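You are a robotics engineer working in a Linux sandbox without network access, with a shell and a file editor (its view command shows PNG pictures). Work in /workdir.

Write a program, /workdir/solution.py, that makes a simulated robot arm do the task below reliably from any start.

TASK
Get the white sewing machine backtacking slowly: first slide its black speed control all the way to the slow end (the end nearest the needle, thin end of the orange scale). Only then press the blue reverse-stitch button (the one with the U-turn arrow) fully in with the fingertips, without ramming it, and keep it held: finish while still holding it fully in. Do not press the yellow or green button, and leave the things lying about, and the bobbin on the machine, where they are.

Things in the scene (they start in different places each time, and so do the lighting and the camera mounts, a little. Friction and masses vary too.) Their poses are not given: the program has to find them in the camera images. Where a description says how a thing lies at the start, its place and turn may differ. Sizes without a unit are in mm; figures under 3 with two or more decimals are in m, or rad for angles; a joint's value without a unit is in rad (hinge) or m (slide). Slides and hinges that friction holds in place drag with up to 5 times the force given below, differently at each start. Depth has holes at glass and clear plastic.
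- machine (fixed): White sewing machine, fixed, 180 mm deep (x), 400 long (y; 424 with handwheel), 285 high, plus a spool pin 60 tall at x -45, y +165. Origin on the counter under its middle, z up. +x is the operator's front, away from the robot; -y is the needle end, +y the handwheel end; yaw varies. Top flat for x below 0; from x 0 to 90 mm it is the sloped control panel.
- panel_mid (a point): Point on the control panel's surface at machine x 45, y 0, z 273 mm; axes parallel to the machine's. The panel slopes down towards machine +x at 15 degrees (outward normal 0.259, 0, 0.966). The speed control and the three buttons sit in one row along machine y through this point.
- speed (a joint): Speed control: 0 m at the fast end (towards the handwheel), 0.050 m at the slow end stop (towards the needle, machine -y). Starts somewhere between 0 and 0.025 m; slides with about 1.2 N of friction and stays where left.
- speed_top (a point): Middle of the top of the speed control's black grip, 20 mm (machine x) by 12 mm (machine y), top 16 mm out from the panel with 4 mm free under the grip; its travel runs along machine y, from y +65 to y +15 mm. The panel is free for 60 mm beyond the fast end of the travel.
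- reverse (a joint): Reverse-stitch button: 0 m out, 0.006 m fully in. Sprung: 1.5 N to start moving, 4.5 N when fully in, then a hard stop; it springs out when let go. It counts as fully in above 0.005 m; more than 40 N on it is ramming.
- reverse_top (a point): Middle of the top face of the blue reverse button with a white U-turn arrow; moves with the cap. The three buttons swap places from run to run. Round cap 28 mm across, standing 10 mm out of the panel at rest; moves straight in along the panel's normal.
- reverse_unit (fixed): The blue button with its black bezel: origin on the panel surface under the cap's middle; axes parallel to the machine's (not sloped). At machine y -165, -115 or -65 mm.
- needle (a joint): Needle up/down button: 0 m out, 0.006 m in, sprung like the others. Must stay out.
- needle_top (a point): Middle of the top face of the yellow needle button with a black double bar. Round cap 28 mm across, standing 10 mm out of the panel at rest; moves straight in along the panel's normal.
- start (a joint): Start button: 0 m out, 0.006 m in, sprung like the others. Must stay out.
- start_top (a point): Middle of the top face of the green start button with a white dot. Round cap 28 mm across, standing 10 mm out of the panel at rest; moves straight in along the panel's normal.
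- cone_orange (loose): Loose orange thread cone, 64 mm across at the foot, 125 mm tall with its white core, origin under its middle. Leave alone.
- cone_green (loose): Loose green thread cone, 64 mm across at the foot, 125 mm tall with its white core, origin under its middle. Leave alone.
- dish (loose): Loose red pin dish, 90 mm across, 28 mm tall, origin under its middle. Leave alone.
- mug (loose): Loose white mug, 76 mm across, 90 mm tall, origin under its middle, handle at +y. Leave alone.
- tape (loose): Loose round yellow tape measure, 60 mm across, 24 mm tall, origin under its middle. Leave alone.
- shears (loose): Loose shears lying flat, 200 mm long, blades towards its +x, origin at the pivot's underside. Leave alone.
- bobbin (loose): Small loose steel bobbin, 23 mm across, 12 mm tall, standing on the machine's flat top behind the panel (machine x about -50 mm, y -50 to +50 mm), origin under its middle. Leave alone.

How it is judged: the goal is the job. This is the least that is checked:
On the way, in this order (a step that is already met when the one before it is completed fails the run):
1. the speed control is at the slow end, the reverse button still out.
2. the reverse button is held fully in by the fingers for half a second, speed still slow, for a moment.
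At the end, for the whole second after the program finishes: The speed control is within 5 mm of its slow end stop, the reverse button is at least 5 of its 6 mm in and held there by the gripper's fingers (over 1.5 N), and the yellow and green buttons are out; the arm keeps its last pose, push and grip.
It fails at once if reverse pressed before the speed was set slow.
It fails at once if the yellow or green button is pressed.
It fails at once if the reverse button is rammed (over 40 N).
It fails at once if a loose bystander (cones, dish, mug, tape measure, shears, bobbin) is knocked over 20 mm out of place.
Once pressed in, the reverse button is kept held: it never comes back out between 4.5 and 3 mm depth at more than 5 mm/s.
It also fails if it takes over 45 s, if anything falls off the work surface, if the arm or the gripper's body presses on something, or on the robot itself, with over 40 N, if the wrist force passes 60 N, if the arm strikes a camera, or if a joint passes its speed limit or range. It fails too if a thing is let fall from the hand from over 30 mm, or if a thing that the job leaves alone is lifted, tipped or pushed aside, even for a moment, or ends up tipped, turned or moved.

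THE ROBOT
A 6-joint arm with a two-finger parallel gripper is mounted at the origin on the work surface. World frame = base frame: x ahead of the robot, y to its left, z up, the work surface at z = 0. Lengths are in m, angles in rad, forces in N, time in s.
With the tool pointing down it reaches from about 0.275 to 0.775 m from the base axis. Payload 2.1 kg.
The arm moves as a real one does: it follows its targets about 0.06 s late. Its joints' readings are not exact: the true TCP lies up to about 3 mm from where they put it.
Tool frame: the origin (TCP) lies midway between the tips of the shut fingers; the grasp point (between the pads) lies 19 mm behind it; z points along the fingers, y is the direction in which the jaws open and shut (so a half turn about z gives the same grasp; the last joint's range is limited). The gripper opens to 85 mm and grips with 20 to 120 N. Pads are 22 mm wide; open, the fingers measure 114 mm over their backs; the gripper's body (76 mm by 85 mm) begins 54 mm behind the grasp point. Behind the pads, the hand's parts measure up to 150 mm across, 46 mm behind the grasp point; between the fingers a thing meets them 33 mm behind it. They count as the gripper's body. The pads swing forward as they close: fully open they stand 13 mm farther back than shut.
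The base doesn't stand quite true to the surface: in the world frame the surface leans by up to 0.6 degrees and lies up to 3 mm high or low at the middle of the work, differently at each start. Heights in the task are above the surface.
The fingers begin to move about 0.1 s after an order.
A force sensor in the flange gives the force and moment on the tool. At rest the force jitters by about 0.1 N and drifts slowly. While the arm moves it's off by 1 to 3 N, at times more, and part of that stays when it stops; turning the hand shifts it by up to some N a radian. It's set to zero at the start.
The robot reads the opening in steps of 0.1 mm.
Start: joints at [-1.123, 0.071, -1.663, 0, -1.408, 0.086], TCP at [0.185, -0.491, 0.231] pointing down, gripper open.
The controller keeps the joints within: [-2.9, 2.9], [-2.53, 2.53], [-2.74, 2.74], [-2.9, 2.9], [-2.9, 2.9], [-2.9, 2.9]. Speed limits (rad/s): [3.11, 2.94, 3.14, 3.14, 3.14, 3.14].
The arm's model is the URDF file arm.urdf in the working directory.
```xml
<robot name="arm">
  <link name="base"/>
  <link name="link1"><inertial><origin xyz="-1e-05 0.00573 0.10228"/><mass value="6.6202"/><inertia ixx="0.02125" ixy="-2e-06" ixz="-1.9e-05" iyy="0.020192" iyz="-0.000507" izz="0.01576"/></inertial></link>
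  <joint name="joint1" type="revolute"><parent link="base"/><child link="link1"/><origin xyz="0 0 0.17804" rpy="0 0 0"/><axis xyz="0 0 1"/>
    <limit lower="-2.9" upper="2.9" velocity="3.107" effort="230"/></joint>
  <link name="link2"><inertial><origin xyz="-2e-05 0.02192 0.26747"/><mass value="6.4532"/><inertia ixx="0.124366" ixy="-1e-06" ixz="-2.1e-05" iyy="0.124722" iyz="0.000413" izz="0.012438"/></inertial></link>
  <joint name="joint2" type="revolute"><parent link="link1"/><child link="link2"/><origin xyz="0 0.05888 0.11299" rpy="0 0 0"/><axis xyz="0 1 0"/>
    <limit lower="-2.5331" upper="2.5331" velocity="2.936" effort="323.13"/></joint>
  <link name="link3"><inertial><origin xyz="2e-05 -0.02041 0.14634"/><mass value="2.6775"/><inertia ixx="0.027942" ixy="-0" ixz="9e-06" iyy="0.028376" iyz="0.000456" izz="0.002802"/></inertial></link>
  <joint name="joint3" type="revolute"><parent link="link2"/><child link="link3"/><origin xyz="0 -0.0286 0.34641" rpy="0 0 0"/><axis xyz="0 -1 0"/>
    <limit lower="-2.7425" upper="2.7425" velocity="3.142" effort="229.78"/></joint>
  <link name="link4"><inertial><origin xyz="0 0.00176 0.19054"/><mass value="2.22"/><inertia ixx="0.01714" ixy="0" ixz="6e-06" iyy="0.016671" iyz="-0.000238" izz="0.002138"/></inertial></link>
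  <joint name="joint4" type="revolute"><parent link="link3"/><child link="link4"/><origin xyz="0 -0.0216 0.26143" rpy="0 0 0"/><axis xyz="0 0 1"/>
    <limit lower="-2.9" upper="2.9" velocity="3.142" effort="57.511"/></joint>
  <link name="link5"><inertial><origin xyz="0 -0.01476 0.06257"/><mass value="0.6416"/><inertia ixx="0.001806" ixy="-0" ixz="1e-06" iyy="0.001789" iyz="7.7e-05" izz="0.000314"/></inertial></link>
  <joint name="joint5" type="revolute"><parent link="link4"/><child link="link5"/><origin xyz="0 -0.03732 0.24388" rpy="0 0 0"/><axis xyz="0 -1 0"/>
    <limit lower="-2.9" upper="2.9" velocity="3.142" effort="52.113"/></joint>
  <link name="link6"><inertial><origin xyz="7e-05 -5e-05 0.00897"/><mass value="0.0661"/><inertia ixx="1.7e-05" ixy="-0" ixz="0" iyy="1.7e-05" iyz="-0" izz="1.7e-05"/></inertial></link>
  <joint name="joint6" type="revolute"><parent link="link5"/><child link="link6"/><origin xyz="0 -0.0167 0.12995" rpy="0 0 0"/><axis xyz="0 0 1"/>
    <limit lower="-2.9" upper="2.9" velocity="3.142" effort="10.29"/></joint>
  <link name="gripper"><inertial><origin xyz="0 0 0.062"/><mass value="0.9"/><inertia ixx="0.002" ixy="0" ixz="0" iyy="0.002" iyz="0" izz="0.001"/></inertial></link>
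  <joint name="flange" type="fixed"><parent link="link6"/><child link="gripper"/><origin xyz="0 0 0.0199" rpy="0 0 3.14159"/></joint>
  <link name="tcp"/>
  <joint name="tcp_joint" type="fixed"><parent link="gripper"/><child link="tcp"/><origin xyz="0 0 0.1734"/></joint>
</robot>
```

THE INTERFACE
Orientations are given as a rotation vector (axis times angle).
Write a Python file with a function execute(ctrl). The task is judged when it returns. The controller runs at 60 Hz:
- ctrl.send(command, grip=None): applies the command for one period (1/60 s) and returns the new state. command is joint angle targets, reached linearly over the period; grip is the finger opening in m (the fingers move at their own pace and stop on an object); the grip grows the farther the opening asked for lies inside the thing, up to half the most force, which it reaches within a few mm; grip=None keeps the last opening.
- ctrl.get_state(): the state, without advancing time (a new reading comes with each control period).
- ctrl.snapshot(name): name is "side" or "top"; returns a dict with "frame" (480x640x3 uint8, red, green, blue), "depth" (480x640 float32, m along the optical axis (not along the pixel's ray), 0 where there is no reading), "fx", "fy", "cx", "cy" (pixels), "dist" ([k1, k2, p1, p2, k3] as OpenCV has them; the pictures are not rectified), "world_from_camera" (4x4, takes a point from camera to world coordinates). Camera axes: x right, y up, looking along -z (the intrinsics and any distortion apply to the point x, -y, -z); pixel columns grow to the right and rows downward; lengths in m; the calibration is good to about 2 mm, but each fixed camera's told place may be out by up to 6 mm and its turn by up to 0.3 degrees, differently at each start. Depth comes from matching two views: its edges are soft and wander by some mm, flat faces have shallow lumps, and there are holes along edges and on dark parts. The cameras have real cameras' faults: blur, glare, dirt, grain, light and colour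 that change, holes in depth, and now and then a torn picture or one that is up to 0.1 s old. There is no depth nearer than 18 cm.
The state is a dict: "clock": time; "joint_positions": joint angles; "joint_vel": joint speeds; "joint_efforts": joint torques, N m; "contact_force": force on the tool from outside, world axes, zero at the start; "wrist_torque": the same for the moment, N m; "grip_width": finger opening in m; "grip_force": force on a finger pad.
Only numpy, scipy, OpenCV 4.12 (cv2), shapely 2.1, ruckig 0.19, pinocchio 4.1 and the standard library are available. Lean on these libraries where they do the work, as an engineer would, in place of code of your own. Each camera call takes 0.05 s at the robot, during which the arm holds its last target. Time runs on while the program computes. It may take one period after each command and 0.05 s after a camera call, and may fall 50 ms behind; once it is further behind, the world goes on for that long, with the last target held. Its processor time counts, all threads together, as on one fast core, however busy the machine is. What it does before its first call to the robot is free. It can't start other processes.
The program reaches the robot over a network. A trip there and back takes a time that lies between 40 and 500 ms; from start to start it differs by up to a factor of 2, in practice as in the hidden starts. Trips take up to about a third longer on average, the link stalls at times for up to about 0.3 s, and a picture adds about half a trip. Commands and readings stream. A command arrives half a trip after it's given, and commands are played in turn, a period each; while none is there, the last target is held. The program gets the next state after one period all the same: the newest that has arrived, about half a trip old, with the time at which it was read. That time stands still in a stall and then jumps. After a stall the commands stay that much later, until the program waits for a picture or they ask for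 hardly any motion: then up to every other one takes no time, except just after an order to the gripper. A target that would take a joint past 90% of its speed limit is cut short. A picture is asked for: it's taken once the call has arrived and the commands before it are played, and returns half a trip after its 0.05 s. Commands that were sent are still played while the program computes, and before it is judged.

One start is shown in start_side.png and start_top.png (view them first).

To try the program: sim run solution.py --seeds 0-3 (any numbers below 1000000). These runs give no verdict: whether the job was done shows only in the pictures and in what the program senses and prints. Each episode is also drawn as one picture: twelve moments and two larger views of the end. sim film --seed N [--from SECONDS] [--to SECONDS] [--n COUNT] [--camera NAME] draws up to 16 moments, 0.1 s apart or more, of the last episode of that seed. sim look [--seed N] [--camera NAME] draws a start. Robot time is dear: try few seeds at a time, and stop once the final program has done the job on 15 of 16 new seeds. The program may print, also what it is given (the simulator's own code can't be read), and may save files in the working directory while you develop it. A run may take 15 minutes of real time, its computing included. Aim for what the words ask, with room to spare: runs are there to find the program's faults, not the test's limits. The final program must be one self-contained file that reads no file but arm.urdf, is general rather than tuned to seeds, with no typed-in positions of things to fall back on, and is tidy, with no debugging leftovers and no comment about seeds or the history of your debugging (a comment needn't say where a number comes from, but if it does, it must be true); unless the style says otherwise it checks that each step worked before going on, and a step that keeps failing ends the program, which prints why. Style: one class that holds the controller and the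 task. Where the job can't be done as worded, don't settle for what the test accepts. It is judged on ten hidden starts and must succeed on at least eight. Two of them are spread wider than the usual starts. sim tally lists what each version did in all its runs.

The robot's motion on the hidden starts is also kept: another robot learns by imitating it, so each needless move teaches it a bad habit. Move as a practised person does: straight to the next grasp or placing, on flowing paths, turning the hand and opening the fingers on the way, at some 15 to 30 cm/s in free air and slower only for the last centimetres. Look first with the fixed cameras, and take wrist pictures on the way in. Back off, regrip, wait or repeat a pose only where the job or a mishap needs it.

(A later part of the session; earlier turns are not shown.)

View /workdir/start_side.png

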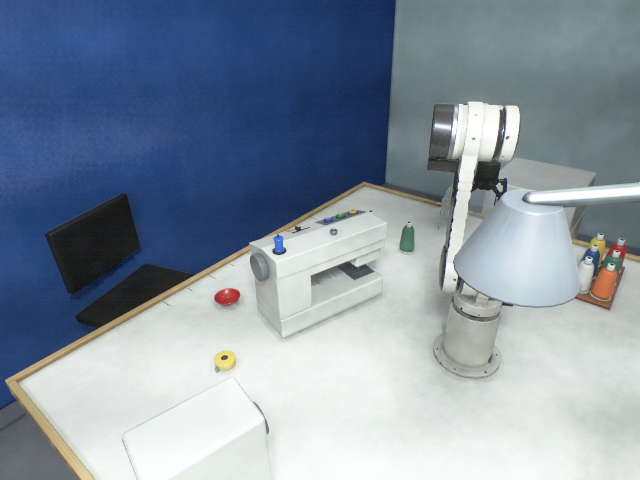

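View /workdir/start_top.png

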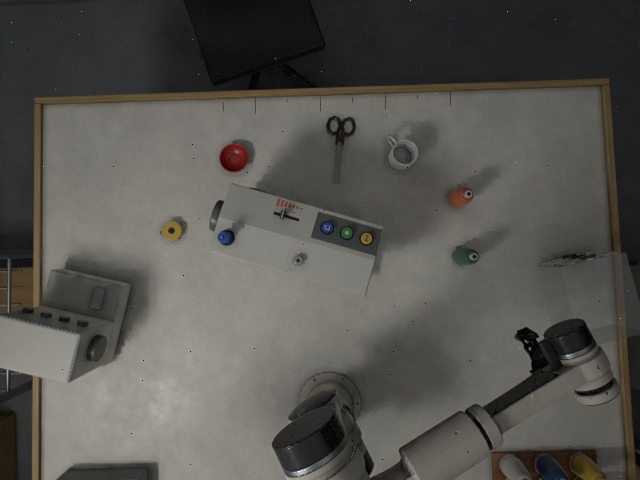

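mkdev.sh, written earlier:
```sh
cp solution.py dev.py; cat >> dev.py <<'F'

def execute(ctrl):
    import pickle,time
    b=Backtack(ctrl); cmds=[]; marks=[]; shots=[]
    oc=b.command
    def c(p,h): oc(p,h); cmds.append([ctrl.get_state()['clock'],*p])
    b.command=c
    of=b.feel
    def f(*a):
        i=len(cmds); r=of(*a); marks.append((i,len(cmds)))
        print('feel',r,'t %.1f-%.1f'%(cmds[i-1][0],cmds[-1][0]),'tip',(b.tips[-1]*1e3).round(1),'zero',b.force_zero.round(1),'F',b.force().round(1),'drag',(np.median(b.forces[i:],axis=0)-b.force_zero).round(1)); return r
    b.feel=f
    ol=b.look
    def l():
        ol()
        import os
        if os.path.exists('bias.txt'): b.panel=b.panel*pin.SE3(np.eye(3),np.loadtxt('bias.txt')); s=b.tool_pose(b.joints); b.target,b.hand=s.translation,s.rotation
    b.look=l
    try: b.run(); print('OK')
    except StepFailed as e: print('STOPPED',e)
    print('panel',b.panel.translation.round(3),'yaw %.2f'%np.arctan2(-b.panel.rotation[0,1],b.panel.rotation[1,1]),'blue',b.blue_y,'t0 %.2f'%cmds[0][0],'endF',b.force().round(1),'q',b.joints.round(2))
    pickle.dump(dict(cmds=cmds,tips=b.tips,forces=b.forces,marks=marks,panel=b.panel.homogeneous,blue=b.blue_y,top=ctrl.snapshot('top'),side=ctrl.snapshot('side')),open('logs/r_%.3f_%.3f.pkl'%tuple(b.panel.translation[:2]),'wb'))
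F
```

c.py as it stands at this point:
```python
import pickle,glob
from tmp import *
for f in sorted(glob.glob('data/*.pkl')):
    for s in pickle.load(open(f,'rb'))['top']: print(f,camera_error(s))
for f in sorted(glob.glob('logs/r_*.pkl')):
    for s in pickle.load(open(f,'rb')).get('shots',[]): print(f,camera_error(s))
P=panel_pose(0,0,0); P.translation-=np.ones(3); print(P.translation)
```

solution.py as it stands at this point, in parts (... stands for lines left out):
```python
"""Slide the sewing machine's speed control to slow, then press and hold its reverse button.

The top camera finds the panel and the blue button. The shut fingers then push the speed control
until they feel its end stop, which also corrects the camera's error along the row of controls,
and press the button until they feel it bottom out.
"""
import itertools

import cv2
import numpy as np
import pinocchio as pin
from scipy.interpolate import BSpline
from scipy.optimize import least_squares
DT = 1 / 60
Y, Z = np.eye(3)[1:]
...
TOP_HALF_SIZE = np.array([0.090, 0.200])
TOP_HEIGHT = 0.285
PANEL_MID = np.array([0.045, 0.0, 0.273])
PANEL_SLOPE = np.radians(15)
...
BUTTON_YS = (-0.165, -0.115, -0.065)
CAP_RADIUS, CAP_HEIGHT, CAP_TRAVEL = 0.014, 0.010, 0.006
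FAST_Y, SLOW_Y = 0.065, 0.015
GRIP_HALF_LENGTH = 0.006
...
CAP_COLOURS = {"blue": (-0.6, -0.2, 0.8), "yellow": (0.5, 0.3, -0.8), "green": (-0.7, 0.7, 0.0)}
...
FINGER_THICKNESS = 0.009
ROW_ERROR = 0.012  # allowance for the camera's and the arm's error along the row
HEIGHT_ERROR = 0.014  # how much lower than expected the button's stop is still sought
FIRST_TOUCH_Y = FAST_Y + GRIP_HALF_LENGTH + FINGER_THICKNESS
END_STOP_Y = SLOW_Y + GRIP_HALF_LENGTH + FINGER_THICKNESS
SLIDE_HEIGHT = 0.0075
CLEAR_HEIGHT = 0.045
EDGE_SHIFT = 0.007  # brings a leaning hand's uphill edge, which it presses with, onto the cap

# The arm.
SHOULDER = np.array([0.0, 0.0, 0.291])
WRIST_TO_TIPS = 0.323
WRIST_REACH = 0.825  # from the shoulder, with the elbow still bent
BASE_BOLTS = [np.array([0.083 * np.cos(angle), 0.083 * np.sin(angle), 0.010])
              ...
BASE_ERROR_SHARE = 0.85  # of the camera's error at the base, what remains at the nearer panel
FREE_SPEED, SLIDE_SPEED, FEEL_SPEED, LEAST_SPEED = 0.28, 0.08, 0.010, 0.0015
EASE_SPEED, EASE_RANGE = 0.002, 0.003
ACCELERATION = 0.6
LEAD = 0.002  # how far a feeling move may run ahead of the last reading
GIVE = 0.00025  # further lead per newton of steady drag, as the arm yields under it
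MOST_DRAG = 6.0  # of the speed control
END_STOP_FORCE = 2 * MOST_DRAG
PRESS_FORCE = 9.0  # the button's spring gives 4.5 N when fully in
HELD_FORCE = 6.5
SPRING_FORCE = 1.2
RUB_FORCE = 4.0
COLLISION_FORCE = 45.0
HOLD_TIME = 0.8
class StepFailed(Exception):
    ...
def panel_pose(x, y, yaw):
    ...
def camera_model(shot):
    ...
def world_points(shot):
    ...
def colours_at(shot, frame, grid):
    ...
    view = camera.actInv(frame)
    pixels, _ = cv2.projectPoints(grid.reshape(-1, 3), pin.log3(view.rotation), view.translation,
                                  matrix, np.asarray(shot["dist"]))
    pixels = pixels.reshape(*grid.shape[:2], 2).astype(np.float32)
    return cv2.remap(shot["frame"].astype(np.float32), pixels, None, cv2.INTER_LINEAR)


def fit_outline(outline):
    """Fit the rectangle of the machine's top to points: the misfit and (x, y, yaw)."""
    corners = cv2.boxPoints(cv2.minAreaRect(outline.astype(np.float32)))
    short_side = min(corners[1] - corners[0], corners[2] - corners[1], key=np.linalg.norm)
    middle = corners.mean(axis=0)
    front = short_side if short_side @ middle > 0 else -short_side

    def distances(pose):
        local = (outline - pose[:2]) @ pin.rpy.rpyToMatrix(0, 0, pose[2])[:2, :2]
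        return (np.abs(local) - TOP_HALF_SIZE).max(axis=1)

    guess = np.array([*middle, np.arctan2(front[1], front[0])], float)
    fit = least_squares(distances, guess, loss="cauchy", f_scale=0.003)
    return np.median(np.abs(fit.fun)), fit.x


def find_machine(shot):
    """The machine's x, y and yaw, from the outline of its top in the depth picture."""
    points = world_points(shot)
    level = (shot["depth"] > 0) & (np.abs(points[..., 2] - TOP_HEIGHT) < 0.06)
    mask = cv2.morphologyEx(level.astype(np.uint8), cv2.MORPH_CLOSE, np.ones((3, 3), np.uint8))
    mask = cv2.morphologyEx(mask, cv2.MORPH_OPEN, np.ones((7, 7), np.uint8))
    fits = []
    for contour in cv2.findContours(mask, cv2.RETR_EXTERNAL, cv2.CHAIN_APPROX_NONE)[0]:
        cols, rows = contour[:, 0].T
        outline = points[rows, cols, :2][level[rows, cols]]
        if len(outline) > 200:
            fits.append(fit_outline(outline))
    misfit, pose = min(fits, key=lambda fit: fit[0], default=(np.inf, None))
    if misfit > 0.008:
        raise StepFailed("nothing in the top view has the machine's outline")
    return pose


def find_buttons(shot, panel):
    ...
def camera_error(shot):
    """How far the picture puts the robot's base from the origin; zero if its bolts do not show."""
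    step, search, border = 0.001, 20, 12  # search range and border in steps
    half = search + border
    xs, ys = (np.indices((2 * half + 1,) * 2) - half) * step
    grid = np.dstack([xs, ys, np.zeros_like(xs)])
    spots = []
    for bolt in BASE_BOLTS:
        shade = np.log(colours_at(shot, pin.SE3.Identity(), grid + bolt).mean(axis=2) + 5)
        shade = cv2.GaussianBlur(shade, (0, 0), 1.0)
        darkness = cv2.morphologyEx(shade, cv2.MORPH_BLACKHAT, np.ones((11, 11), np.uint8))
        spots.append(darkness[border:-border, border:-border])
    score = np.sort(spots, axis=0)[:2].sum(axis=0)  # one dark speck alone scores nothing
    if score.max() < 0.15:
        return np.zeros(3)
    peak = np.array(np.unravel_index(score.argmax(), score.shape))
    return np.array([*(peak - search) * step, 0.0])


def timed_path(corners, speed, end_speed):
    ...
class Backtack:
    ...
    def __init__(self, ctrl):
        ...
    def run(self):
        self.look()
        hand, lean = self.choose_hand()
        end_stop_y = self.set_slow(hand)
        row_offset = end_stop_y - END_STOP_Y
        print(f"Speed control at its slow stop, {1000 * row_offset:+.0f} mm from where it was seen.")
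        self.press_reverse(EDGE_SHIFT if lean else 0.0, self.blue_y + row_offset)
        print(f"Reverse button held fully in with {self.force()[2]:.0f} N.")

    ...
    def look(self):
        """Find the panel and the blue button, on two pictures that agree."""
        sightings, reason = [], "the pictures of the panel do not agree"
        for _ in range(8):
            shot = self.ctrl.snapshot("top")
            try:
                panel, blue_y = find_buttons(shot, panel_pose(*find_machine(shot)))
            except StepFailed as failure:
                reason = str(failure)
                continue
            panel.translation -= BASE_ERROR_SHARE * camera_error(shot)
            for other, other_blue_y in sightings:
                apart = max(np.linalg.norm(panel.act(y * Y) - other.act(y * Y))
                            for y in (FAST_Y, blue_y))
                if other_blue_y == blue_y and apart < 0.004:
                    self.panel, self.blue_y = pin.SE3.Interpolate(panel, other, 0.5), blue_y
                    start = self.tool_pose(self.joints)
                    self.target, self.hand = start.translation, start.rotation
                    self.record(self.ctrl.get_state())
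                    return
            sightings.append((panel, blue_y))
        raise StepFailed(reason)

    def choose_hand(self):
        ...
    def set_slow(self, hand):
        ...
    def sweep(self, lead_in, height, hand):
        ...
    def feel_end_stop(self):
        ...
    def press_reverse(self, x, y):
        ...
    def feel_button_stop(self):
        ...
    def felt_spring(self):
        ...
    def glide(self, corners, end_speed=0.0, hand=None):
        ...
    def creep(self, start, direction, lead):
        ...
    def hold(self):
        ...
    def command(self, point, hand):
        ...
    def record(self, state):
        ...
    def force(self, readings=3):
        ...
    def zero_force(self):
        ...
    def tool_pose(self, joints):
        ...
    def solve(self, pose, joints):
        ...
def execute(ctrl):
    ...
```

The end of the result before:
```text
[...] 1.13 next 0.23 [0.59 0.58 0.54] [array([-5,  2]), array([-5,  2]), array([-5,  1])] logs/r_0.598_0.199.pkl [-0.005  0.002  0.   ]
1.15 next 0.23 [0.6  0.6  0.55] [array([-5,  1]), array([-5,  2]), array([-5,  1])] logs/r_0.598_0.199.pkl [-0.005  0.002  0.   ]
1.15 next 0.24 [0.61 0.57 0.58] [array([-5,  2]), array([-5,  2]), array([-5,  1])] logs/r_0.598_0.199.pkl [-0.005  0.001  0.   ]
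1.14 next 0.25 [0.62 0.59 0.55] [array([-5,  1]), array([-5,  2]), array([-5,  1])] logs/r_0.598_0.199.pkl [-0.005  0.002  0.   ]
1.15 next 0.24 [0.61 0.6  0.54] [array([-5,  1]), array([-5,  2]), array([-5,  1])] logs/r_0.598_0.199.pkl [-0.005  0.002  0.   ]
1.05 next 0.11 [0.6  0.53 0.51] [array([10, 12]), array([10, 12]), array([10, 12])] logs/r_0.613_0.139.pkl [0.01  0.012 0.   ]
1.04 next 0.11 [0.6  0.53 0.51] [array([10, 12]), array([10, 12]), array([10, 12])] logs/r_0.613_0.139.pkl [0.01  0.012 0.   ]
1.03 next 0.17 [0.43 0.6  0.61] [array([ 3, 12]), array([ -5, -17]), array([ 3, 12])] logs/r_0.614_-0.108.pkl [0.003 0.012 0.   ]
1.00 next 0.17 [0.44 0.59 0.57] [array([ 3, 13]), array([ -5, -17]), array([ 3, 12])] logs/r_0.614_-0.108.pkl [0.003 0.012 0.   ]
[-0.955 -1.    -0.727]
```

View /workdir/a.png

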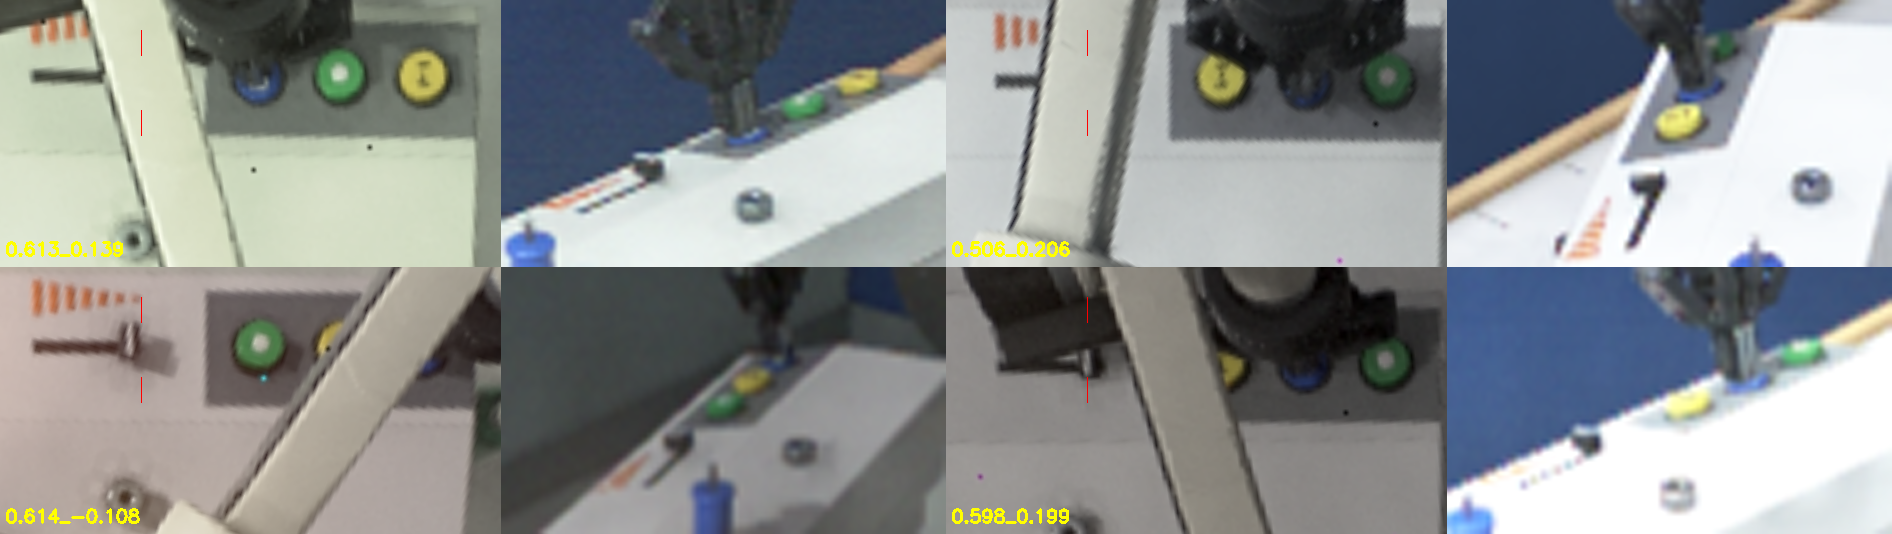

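```bash
cd /workdir; cat > c.py <<'E'
import pickle,glob
from solution import *
ims=[]
for s in pickle.load(open('logs/r_0.598_0.199.pkl','rb'))['shots']:
    m=find_machine(s); P,b=find_buttons(s,panel_pose(*m)); print(m.round(4),P.translation.round(4),P.act(b*Y).round(4),b)
    z=world_points(s)[...,2]*(s['depth']>0)
    c=cv2.applyColorMap(np.clip((z-0.2)/0.15*255,0,255).astype(np.uint8),cv2.COLORMAP_TURBO)
    ims.append(np.vstack([s['frame'][130:270,130:370,::-1],c[130:270,130:370]]))
cv2.imwrite('a.png',cv2.resize(np.vstack([np.hstack(ims[:3]),np.hstack(ims[3:6])]),None,fx=2.5,fy=2.5))
E
python c.py
```

View /workdir/a.png

```text
Traceback (most recent call last):
  File "/workdir/c.py", line 5, in <module>
    m=find_machine(s); P,b=find_buttons(s,panel_pose(*m)); print(m.round(4),P.translation.round(4),P.act(b*Y).round(4),b)
                           ~~~~~~~~~~~~^^^^^^^^^^^^^^^^^^
  File "/workdir/solution.py", line 157, in find_buttons
    raise StepFailed("the three buttons do not show on the panel")
solution.StepFailed: the three buttons do not show on the panel
```

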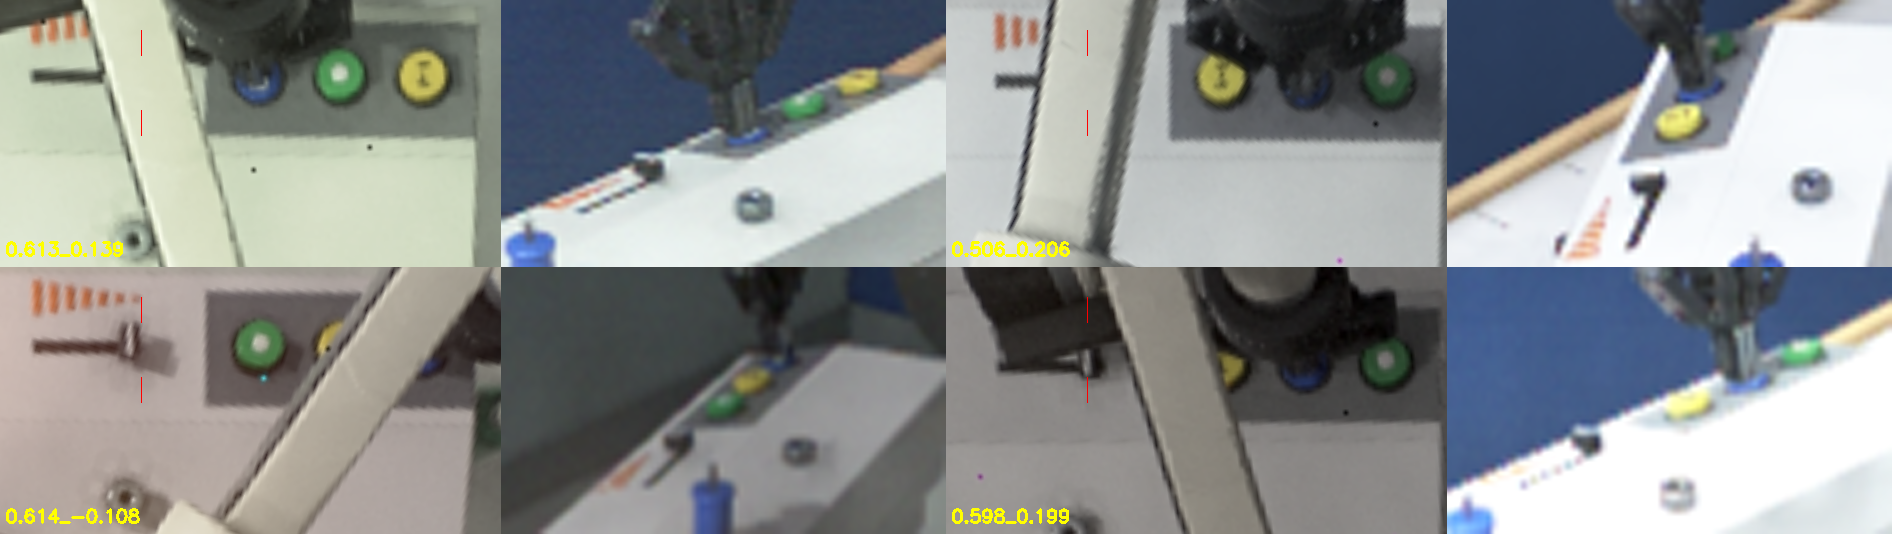

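```bash
cd /workdir; cat > c.py <<'E'
import pickle,glob
import solution
from solution import *
of=solution.fit_outline
def f(o):
    r=of(o); print('   cand',len(o),round(r[0],4),r[1].round(3)); return r
solution.fit_outline=f
ims=[]
for s in pickle.load(open('logs/r_0.598_0.199.pkl','rb'))['shots']:
    m=find_machine(s); print(m)
    z=world_points(s)[...,2]*(s['depth']>0)
    c=cv2.applyColorMap(np.clip((z-0.2)/0.15*255,0,255).astype(np.uint8),cv2.COLORMAP_TURBO)
    ims.append(np.vstack([s['frame'][...,::-1],c]))
cv2.imwrite('a.png',np.hstack(ims[:3]))
E
python c.py
```

View /workdir/a.png

```text
   cand 225 0.0032 [ 0.226  0.826 -0.269]
   cand 422 0.0033 [ 0.551  0.208 -0.098]
[ 0.22581779  0.82601748 -0.26898774]
   cand 220 0.0042 [ 0.227  0.828 -0.277]
   cand 428 0.0034 [ 0.55   0.208 -0.093]
[ 0.54950138  0.20788471 -0.09258831]
   cand 222 0.0034 [ 0.225  0.826 -0.255]
   cand 417 0.0037 [ 0.549  0.208 -0.081]
[ 0.22527238  0.82648516 -0.25513323]
   cand 214 0.0032 [ 0.226  0.828 -0.26 ]
   cand 417 0.004 [ 0.551  0.208 -0.09 ]
[ 0.22628365  0.82794184 -0.26012281]
   cand 215 0.0035 [ 0.229  0.826 -0.286]
   cand 430 0.0039 [ 0.551  0.208 -0.086]
[ 0.22912298  0.82649823 -0.28553865]
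   cand 226 0.0172 [ 0.159  0.58  -0.259]
   cand 421 0.0037 [ 0.551  0.207 -0.096]
[ 0.55090029  0.20702939 -0.09637269]
```

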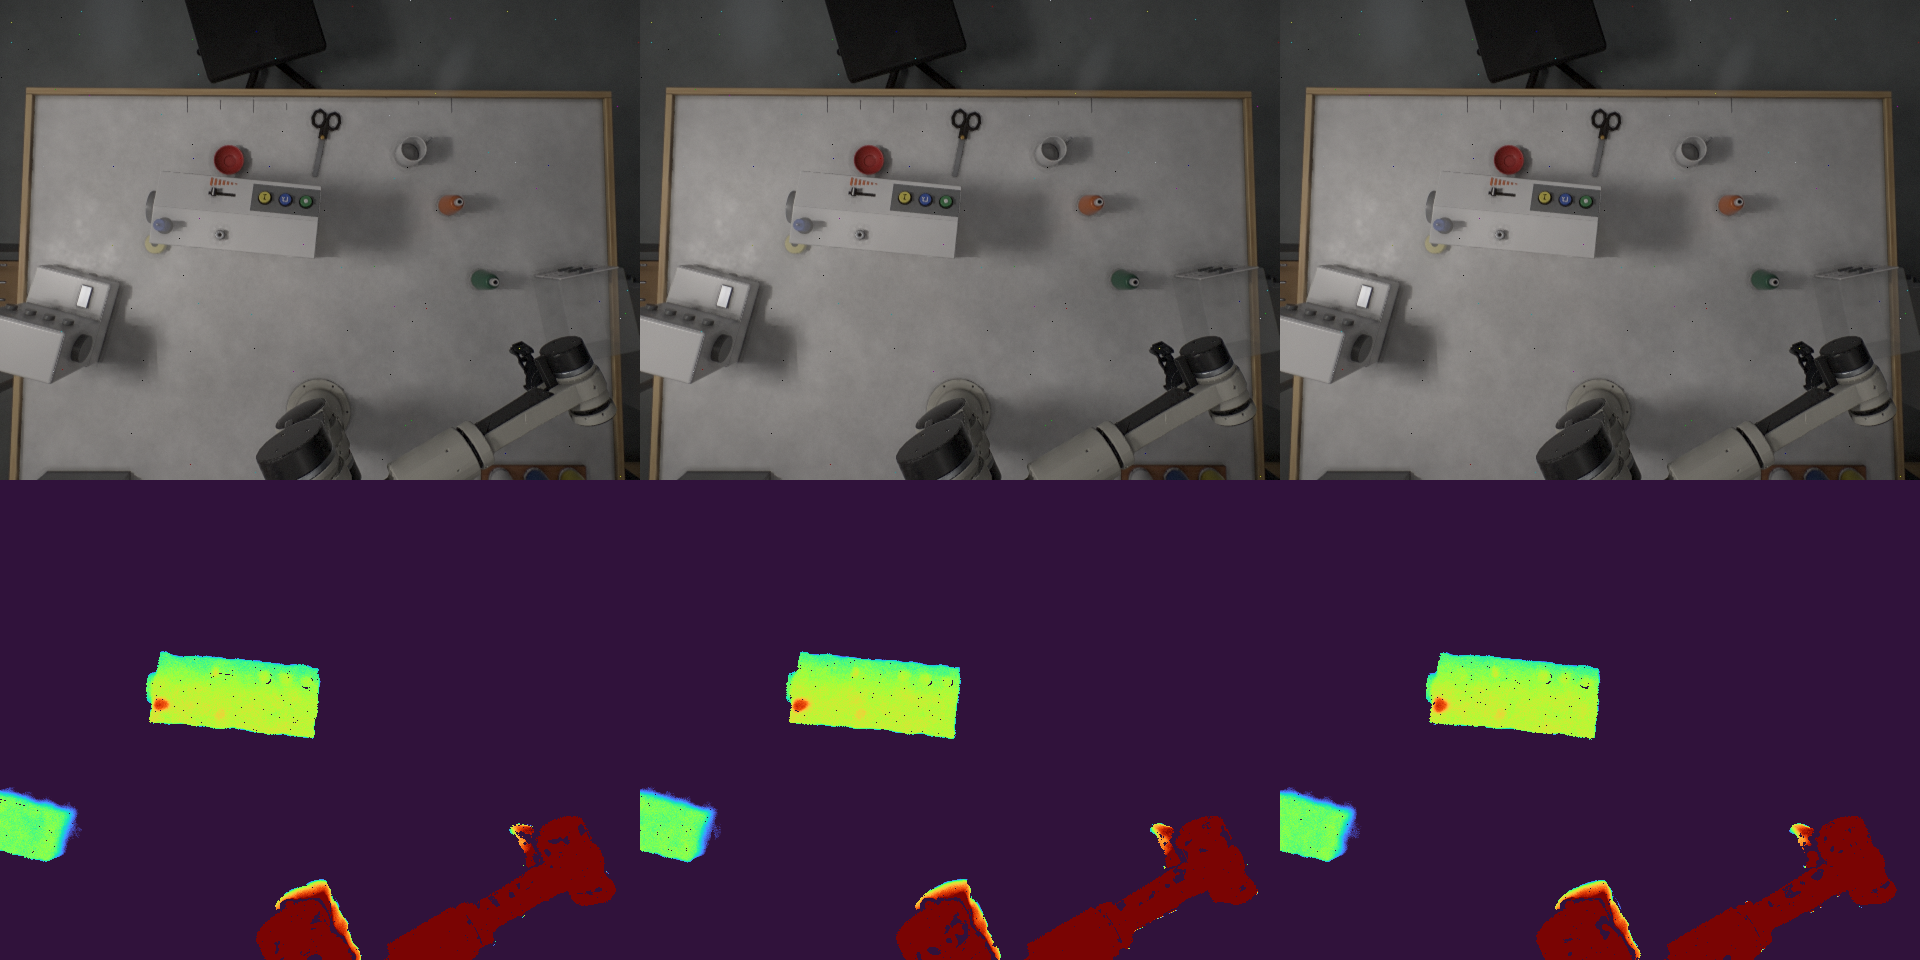

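```bash
cd /workdir; python - <<'E'
s=open('solution.py').read()
def r(a,b):
    global s
    assert s.count(a)==1,a
    s=s.replace(a,b)
r('''        if len(outline) > 200:
            fits.append(fit_outline(outline))
''','''        if len(outline) < 100:
            continue
        box = cv2.minAreaRect(outline.astype(np.float32))
        if np.allclose(sorted(box[1]), 2 * TOP_HALF_SIZE, atol=0.07):
            fits.append(fit_outline(outline, cv2.boxPoints(box)))
''')
r('''def fit_outline(outline):
    """Fit the rectangle of the machine's top to points: the misfit and (x, y, yaw)."""
    corners = cv2.boxPoints(cv2.minAreaRect(outline.astype(np.float32)))
''','''def fit_outline(outline, corners):
    """Fit the machine's top to an outline, from its rough corners: the misfit and (x, y, yaw)."""
''')
r("score.max() < 0.15","score.max() < 0.35")
r("misfit > 0.008","misfit > 0.010")
r("EDGE_SHIFT = 0.007  # brings a leaning hand's uphill edge, which it presses with, onto the cap","EDGE_SHIFT = 0.023  # per radian of lean: keeps the fingers' lower edge well within the cap")
r("self.press_reverse(EDGE_SHIFT if lean else 0.0, self.blue_y + row_offset)","# The fingers taper, so the felt offset is no surer than the seen place: take half of it.\n        self.press_reverse(EDGE_SHIFT * lean, self.blue_y + row_offset / 2)")
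r('''The top camera finds the panel and the blue button. The shut fingers then push the speed control
until they feel its end stop, which also corrects the camera's error along the row of controls,
and press the button until they feel it bottom out.''','''The top camera, corrected on the robot's own base, finds the panel and the blue button. The shut
fingers then push the speed control until they feel its end stop, and press the button until they
feel it bottom out.''')
r("{1000 * row_offset:+.0f} mm from where it was seen","{1000 * row_offset:+.1f} mm from where expected")
r("for _ in range(8):","for _ in range(12):")
open('solution.py','w').write(s)
E
cat > c.py <<'E'
import pickle,glob,time
from solution import *
S=[s for f in sorted(glob.glob('data/*.pkl')) for s in pickle.load(open(f,'rb'))['top']]+[s for f in sorted(glob.glob('logs/r_*.pkl')) for s in pickle.load(open(f,'rb')).get('shots',[])]
rng=np.random.default_rng(0); bad=0;n=0;worst=0;nob=0;wb=0
for s in S:
    t=time.time(); m=find_machine(s); P,b=find_buttons(s,panel_pose(*m)); e=camera_error(s); print(m.round(3),b,P.act(FAST_Y*Y).round(4),e,round(time.time()-t,2))
    for k in range(12):
        a=rng.uniform(0,.7); fr=(s['frame']*(1-a)+a*220)*rng.uniform(.75,1.15,3)*rng.uniform(.4,1.1)+rng.normal(0,4,s['frame'].shape)
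        s2=dict(s,frame=np.clip(fr,0,255).astype(np.uint8)); n+=1
        e2=camera_error(s2)
        if not e2.any(): nob+=1
        else: wb=max(wb,np.linalg.norm(e2-e))
        try: P2,b2=find_buttons(s2,panel_pose(*m)); worst=max(worst,np.linalg.norm(P2.translation-P.translation)); bad+=b2!=b
        except StepFailed: print('  none',a)
print(n,bad,worst,nob,wb)
E
python c.py
```

```text
[ 0.459 -0.031  0.082] -0.065 [0.4962 0.0379 0.2735] [ 0.    -0.004  0.   ] 0.1
[ 0.457 -0.03   0.076] -0.065 [0.4981 0.0377 0.2727] [ 0.    -0.004  0.   ] 0.07
[ 0.46  -0.031  0.092] -0.065 [0.4952 0.0373 0.274 ] [ 0.    -0.004  0.   ] 0.06
[ 0.471  0.078 -0.306] -0.115 [0.5316 0.124  0.2733] [0.004 0.004 0.   ] 0.05
[ 0.47   0.077 -0.314] -0.115 [0.5334 0.1235 0.2727] [0.004 0.004 0.   ] 0.06
[ 0.471  0.077 -0.306] -0.115 [0.532  0.124  0.2733] [0.004 0.004 0.   ] 0.06
[0.393 0.227 0.181] -0.165 [0.4262 0.2938 0.273 ] [-0.003  0.01   0.   ] 0.06
[0.391 0.226 0.184] -0.165 [0.4257 0.2936 0.2727] [-0.003  0.01   0.   ] 0.06
[0.392 0.227 0.18 ] -0.165 [0.4265 0.2937 0.2727] [-0.003  0.01   0.   ] 0.06
[ 0.546 -0.017  0.126] -0.115 [0.5792 0.0518 0.2738] [0.007 0.001 0.   ] 0.06
[ 0.546 -0.019  0.131] -0.115 [0.5781 0.0518 0.274 ] [0.007 0.001 0.   ] 0.06
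[ 0.546 -0.018  0.123] -0.115 [0.5799 0.0513 0.2738] [0.007 0.001 0.   ] 0.06
[0.473 0.19  0.528] -0.115 [0.4778 0.2659 0.2738] [0.006 0.004 0.   ] 0.06
[0.473 0.191 0.527] -0.115 [0.4784 0.2653 0.2738] [0.006 0.004 0.   ] 0.06
[ 0.551  0.208 -0.098] -0.115 [0.6004 0.2659 0.2735] [-0.005  0.002  0.   ] 0.07
[ 0.55   0.208 -0.093] -0.115 [0.5991 0.2655 0.2733] [-0.005  0.002  0.   ] 0.07
[ 0.549  0.208 -0.081] -0.115 [0.5972 0.2659 0.2735] [-0.005  0.002  0.   ] 0.07
[ 0.551  0.208 -0.09 ] -0.115 [0.5991 0.266  0.2735] [-0.005  0.001  0.   ] 0.08
[ 0.551  0.208 -0.086] -0.115 [0.5981 0.2652 0.2738] [-0.005  0.002  0.   ] 0.07
[ 0.551  0.207 -0.096] -0.115 [0.5998 0.2656 0.2735] [-0.005  0.002  0.   ] 0.07
[ 0.581  0.16  -0.1  ] -0.065 [0.6278 0.2143 0.274 ] [0.01  0.012 0.   ] 0.08
[ 0.581  0.157 -0.11 ] -0.065 [0.6293 0.2141 0.2738] [0.01  0.012 0.   ] 0.07
[ 0.577 -0.111  0.276] -0.165 [ 0.5982 -0.0355  0.274 ] [0.003 0.012 0.   ] 0.08
[ 0.579 -0.11   0.271] -0.165 [ 0.5993 -0.0347  0.2743] [0.003 0.012 0.   ] 0.07
288 0 0.0014142135623731414 114 0.001414213562373095
```

```bash
cd /workdir; sim run solution.py --seeds 200-207 | grep -v -e drawn -e printed
```

```text
seed 200: ran (12.07 s, 0.05 s of it while the program computed)
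  peaks (forces smoothed over 0.04 s; joint_speed as a share of its limit): {'wrist_N': 18.83, 'joint_speed': 0.31}
    Speed control at its slow stop, +1.5 mm from where expected.
    Reverse button held fully in with 14 N.
seed 201: ran (12.68 s)
  peaks (forces smoothed over 0.04 s; joint_speed as a share of its limit): {'wrist_N': 20.45, 'joint_speed': 0.25}
    Speed control at its slow stop, +1.5 mm from where expected.
    Reverse button held fully in with 19 N.
seed 202: ran (12.98 s)
  peaks (forces smoothed over 0.04 s; joint_speed as a share of its limit): {'wrist_N': 17.97, 'joint_speed': 0.24}
    Speed control at its slow stop, -0.5 mm from where expected.
    Reverse button held fully in with 17 N.
seed 203: ran (11.77 s)
  peaks (forces smoothed over 0.04 s; joint_speed as a share of its limit): {'wrist_N': 20.52, 'joint_speed': 0.23}
    Speed control at its slow stop, +0.3 mm from where expected.
    Reverse button held fully in with 17 N.
seed 204: ran (12.18 s)
  peaks (forces smoothed over 0.04 s; joint_speed as a share of its limit): {'wrist_N': 18.29, 'joint_speed': 0.22}
    Speed control at its slow stop, +3.3 mm from where expected.
    Reverse button held fully in with 16 N.
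seed 205: ran (12.0 s)
  peaks (forces smoothed over 0.04 s; joint_speed as a share of its limit): {'wrist_N': 17.64, 'joint_speed': 0.22}
    Speed control at its slow stop, +1.2 mm from where expected.
    Reverse button held fully in with 16 N.
seed 206: ran (14.04 s)
  peaks (forces smoothed over 0.04 s; joint_speed as a share of its limit): {'wrist_N': 17.92, 'joint_speed': 0.22}
    Speed control at its slow stop, -5.6 mm from where expected.
    Reverse button held fully in with 16 N.
seed 207: ran (12.21 s, 0.05 s of it while the program computed)
  peaks (forces smoothed over 0.04 s; joint_speed as a share of its limit): {'wrist_N': 19.34, 'joint_speed': 0.25}
    Speed control at its slow stop, +1.0 mm from where expected.
    Reverse button held fully in with 14 N.
8 run
```

```bash
cd /workdir; sim run solution.py --seeds 208-215 | grep -v -e drawn -e printed; cat > m.py <<'E'
import cv2,glob,numpy as np
for name,ss in (('a',range(200,208)),('b',range(208,216))):
    t=[]
    for s in ss:
        im=cv2.imread(glob.glob('pics/film_*_%d.png'%s)[0])[675:]
        a=np.hstack([im[150:320,150:450],im[130:300,780:1020]]); a=cv2.resize(a,None,fx=1.8,fy=1.8,interpolation=cv2.INTER_CUBIC); cv2.putText(a,str(s),(5,25),0,.8,(0,255,255),2); t.append(a)
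    cv2.imwrite(name+'.png',np.vstack([np.hstack(t[i:i+2]) for i in range(0,8,2)]))
E
python m.py; sim tally
```

View /workdir/a.png

View /workdir/b.png

```text
seed 208: ran (11.27 s)
  peaks (forces smoothed over 0.04 s; joint_speed as a share of its limit): {'wrist_N': 17.37, 'joint_speed': 0.3}
    Speed control at its slow stop, +3.8 mm from where expected.
    Reverse button held fully in with 13 N.
seed 209: ran (12.69 s)
  peaks (forces smoothed over 0.04 s; joint_speed as a share of its limit): {'wrist_N': 16.55, 'joint_speed': 0.29}
    Speed control at its slow stop, +3.5 mm from where expected.
    Reverse button held fully in with 15 N.
seed 210: ran (12.62 s)
  peaks (forces smoothed over 0.04 s; joint_speed as a share of its limit): {'wrist_N': 14.98, 'joint_speed': 0.26}
    Speed control at its slow stop, +1.1 mm from where expected.
    Reverse button held fully in with 14 N.
seed 211: ran (12.72 s)
  peaks (forces smoothed over 0.04 s; joint_speed as a share of its limit): {'wrist_N': 18.05, 'joint_speed': 0.25}
    Speed control at its slow stop, +2.5 mm from where expected.
    Reverse button held fully in with 16 N.
seed 212: ran (11.0 s)
  peaks (forces smoothed over 0.04 s; joint_speed as a share of its limit): {'wrist_N': 17.84, 'joint_speed': 0.22}
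    Speed control at its slow stop, +3.7 mm from where expected.
    Reverse button held fully in with 15 N.
seed 213: ran (13.03 s)
  peaks (forces smoothed over 0.04 s; joint_speed as a share of its limit): {'wrist_N': 15.84, 'joint_speed': 0.32}
    Speed control at its slow stop, -0.4 mm from where expected.
    Reverse button held fully in with 15 N.
seed 214: ran (12.48 s)
  peaks (forces smoothed over 0.04 s; joint_speed as a share of its limit): {'wrist_N': 16.85, 'joint_speed': 0.2}
    Speed control at its slow stop, +1.3 mm from where expected.
    Reverse button held fully in with 14 N.
seed 215: ran (11.65 s)
  peaks (forces smoothed over 0.04 s; joint_speed as a share of its limit): {'wrist_N': 21.33, 'joint_speed': 0.25}
    Speed control at its slow stop, +1.5 mm from where expected.
    Reverse button held fully in with 16 N.
8 run
version 1, grab.py: 4 runs, on seeds 0-3; peak wrist force 0 N, highest fall 0 mm, largest shift of a thing to be left alone 0 mm
version 2, probe.py: 2 runs, on seeds 0-1; peak wrist force 19 N, highest fall 0 mm, largest shift of a thing to be left alone 0 mm
version 3, dev.py: 4 runs, on seeds 0-3; peak wrist force 18 N, highest fall 0 mm, largest shift of a thing to be left alone 0 mm
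version 4, dev.py: 5 runs, on seeds 0,4-7; peak wrist force 18 N, highest fall 0 mm, largest shift of a thing to be left alone 0 mm
version 5, dev.py: 2 runs, on seeds 2,4; peak wrist force 21 N, highest fall 0 mm, largest shift of a thing to be left alone 0 mm
version 6, dev.py: 1 runs, on seeds 6; peak wrist force 15 N, highest fall 0 mm, largest shift of a thing to be left alone 0 mm
version 7, dev.py: 2 runs, on seeds 0,4; peak wrist force 31 N, highest fall 0 mm, largest shift of a thing to be left alone 0 mm
version 8, solution.py: 8 runs, on seeds 100-107; peak wrist force 18 N, highest fall 0 mm, largest shift of a thing to be left alone 0 mm
version 9, dev.py: 1 runs, on seeds 103; peak wrist force 13 N, highest fall 0 mm, largest shift of a thing to be left alone 0 mm
version 10, dev.py: 4 runs, on seeds 102-105; peak wrist force 19 N, highest fall 0 mm, largest shift of a thing to be left alone 0 mm
version 11, dev.py: 4 runs, on seeds 102-105; peak wrist force 20 N, highest fall 0 mm, largest shift of a thing to be left alone 0 mm
version 12, solution.py as it stands: 16 runs, on seeds 200-215; peak wrist force 21 N, highest fall 0 mm, largest shift of a thing to be left alone 0 mm
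```

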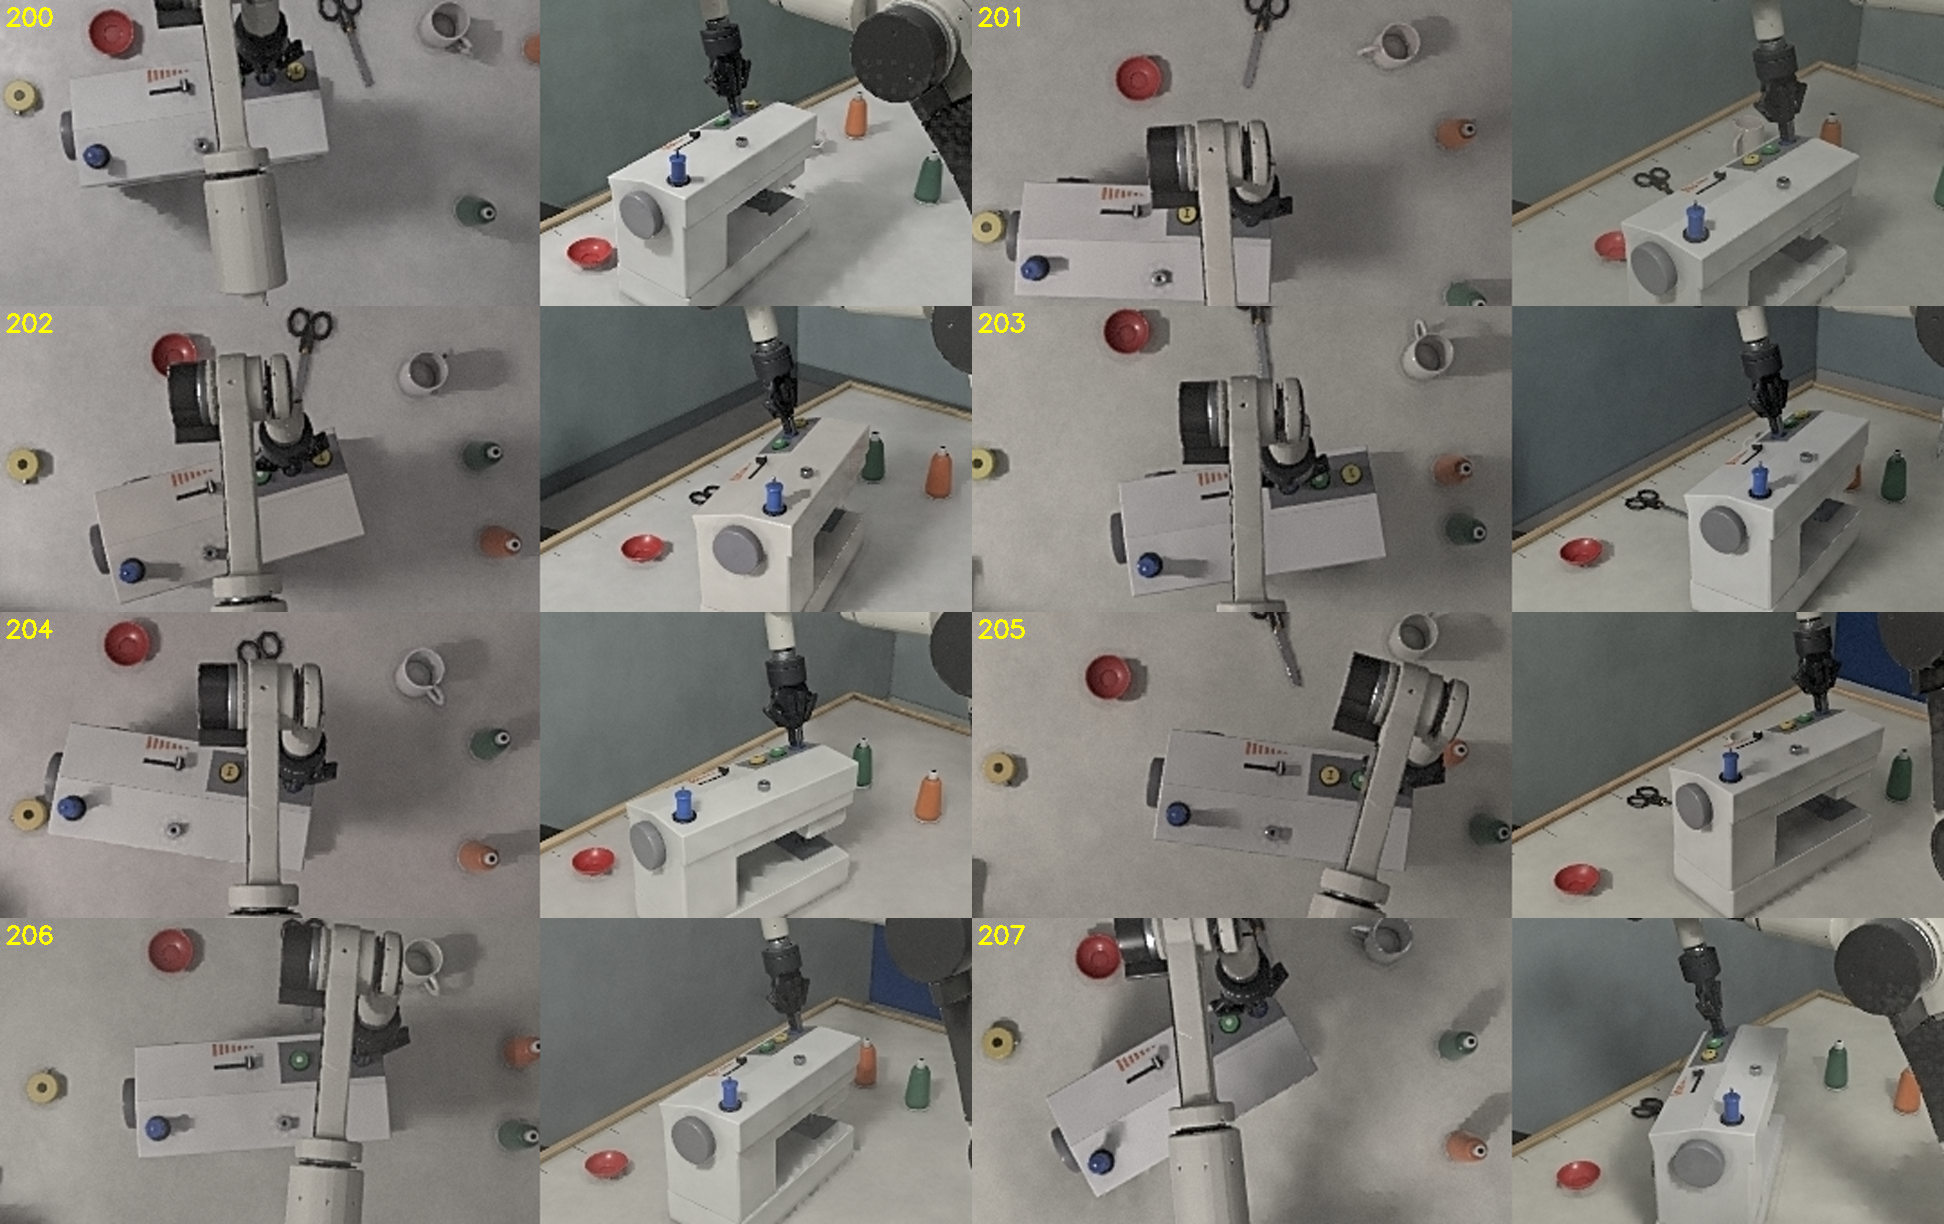

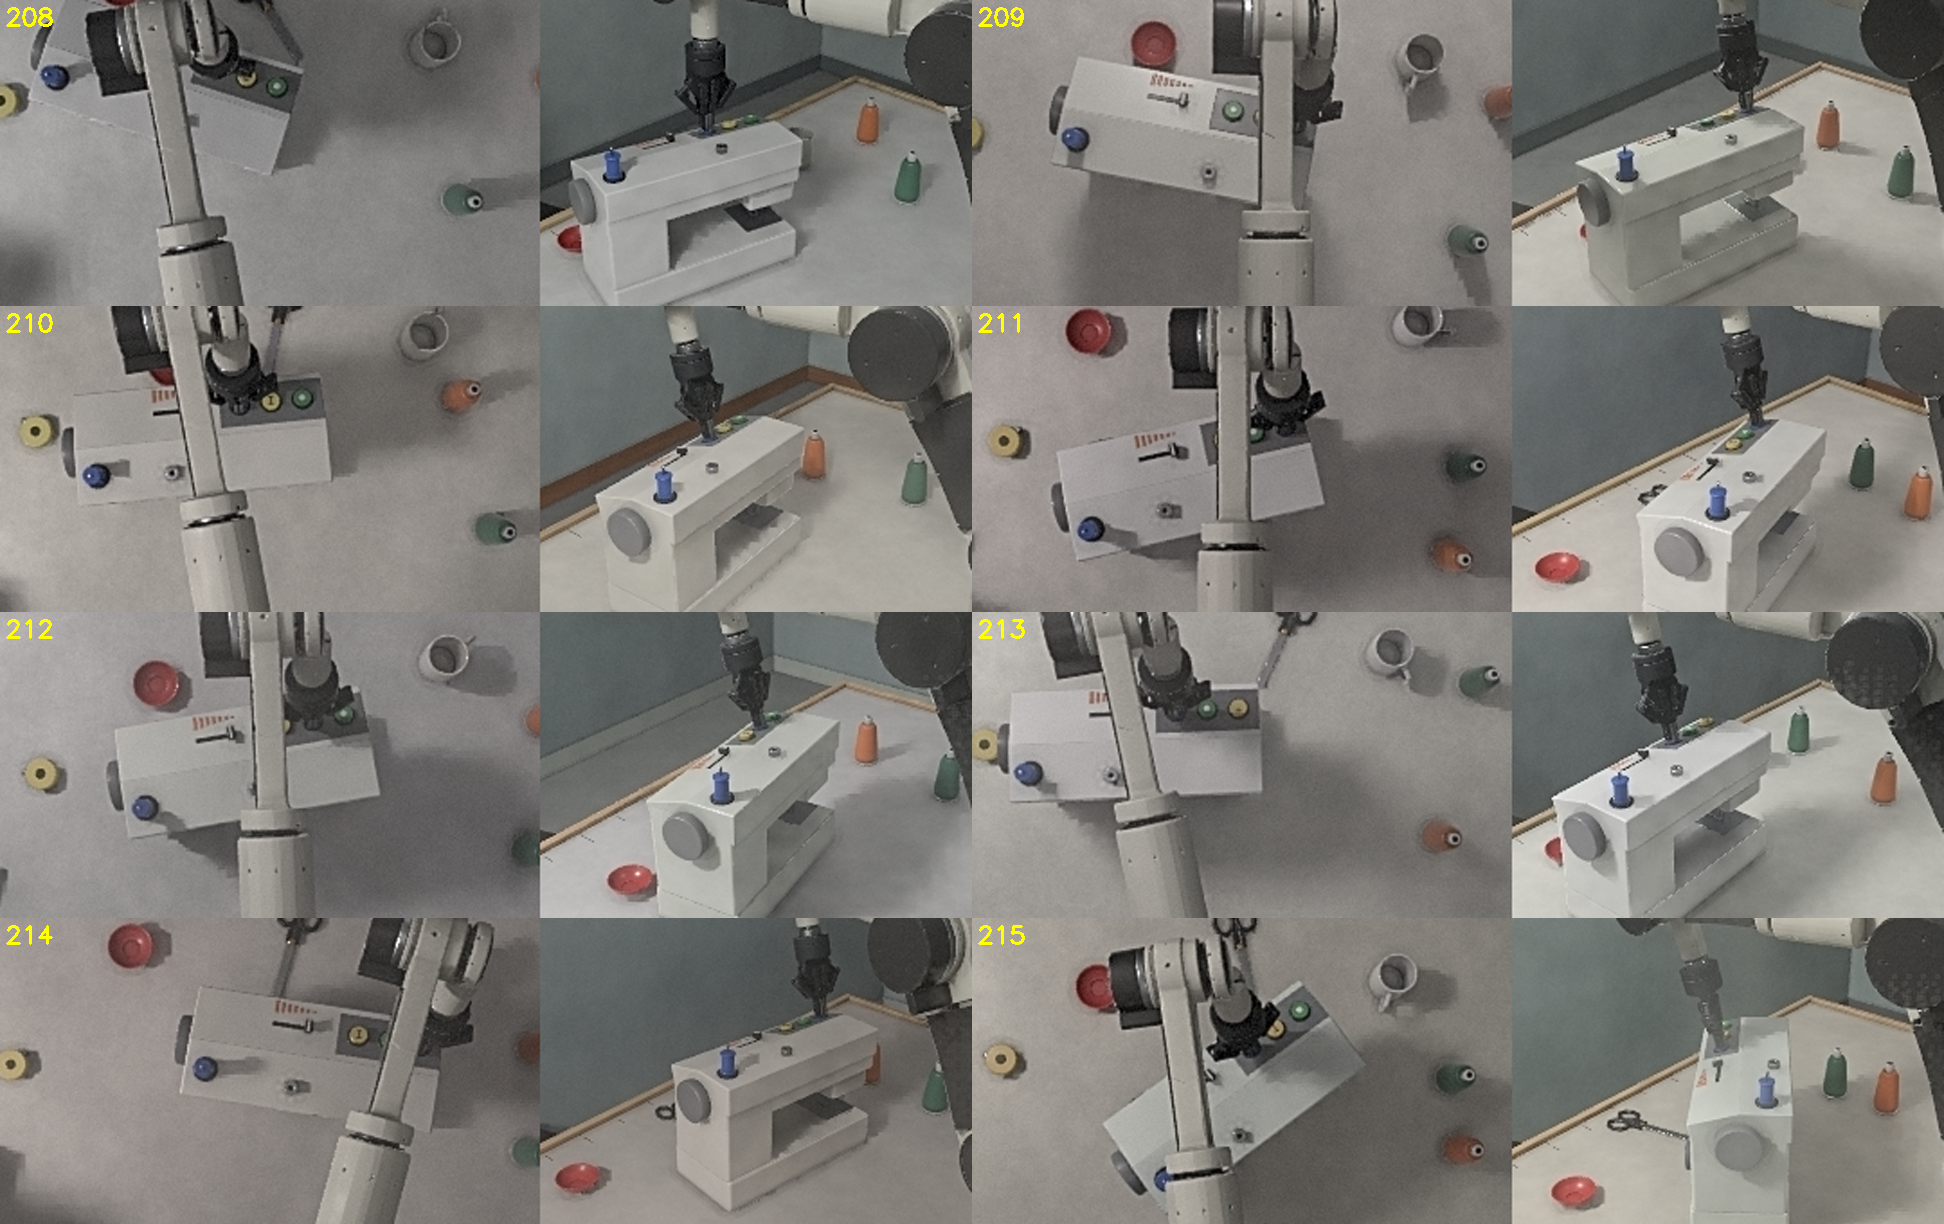

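```bash
cd /workdir; rm -rf a.png b.png b.py c.py e.py l.py l2.py m.py p.py v.py off.py tmp.py dev.py grab.py probe.py mkdev.sh data logs __pycache__; ls; grep -n -i -e seed -e pickle -e debug solution.py; sim tally | tail -1
```

```text
arm.urdf
pics
solution.py
start_side.png
start_top.png
version 12, solution.py as it stands: 16 runs, on seeds 200-215; peak wrist force 21 N, highest fall 0 mm, largest shift of a thing to be left alone 0 mm
```

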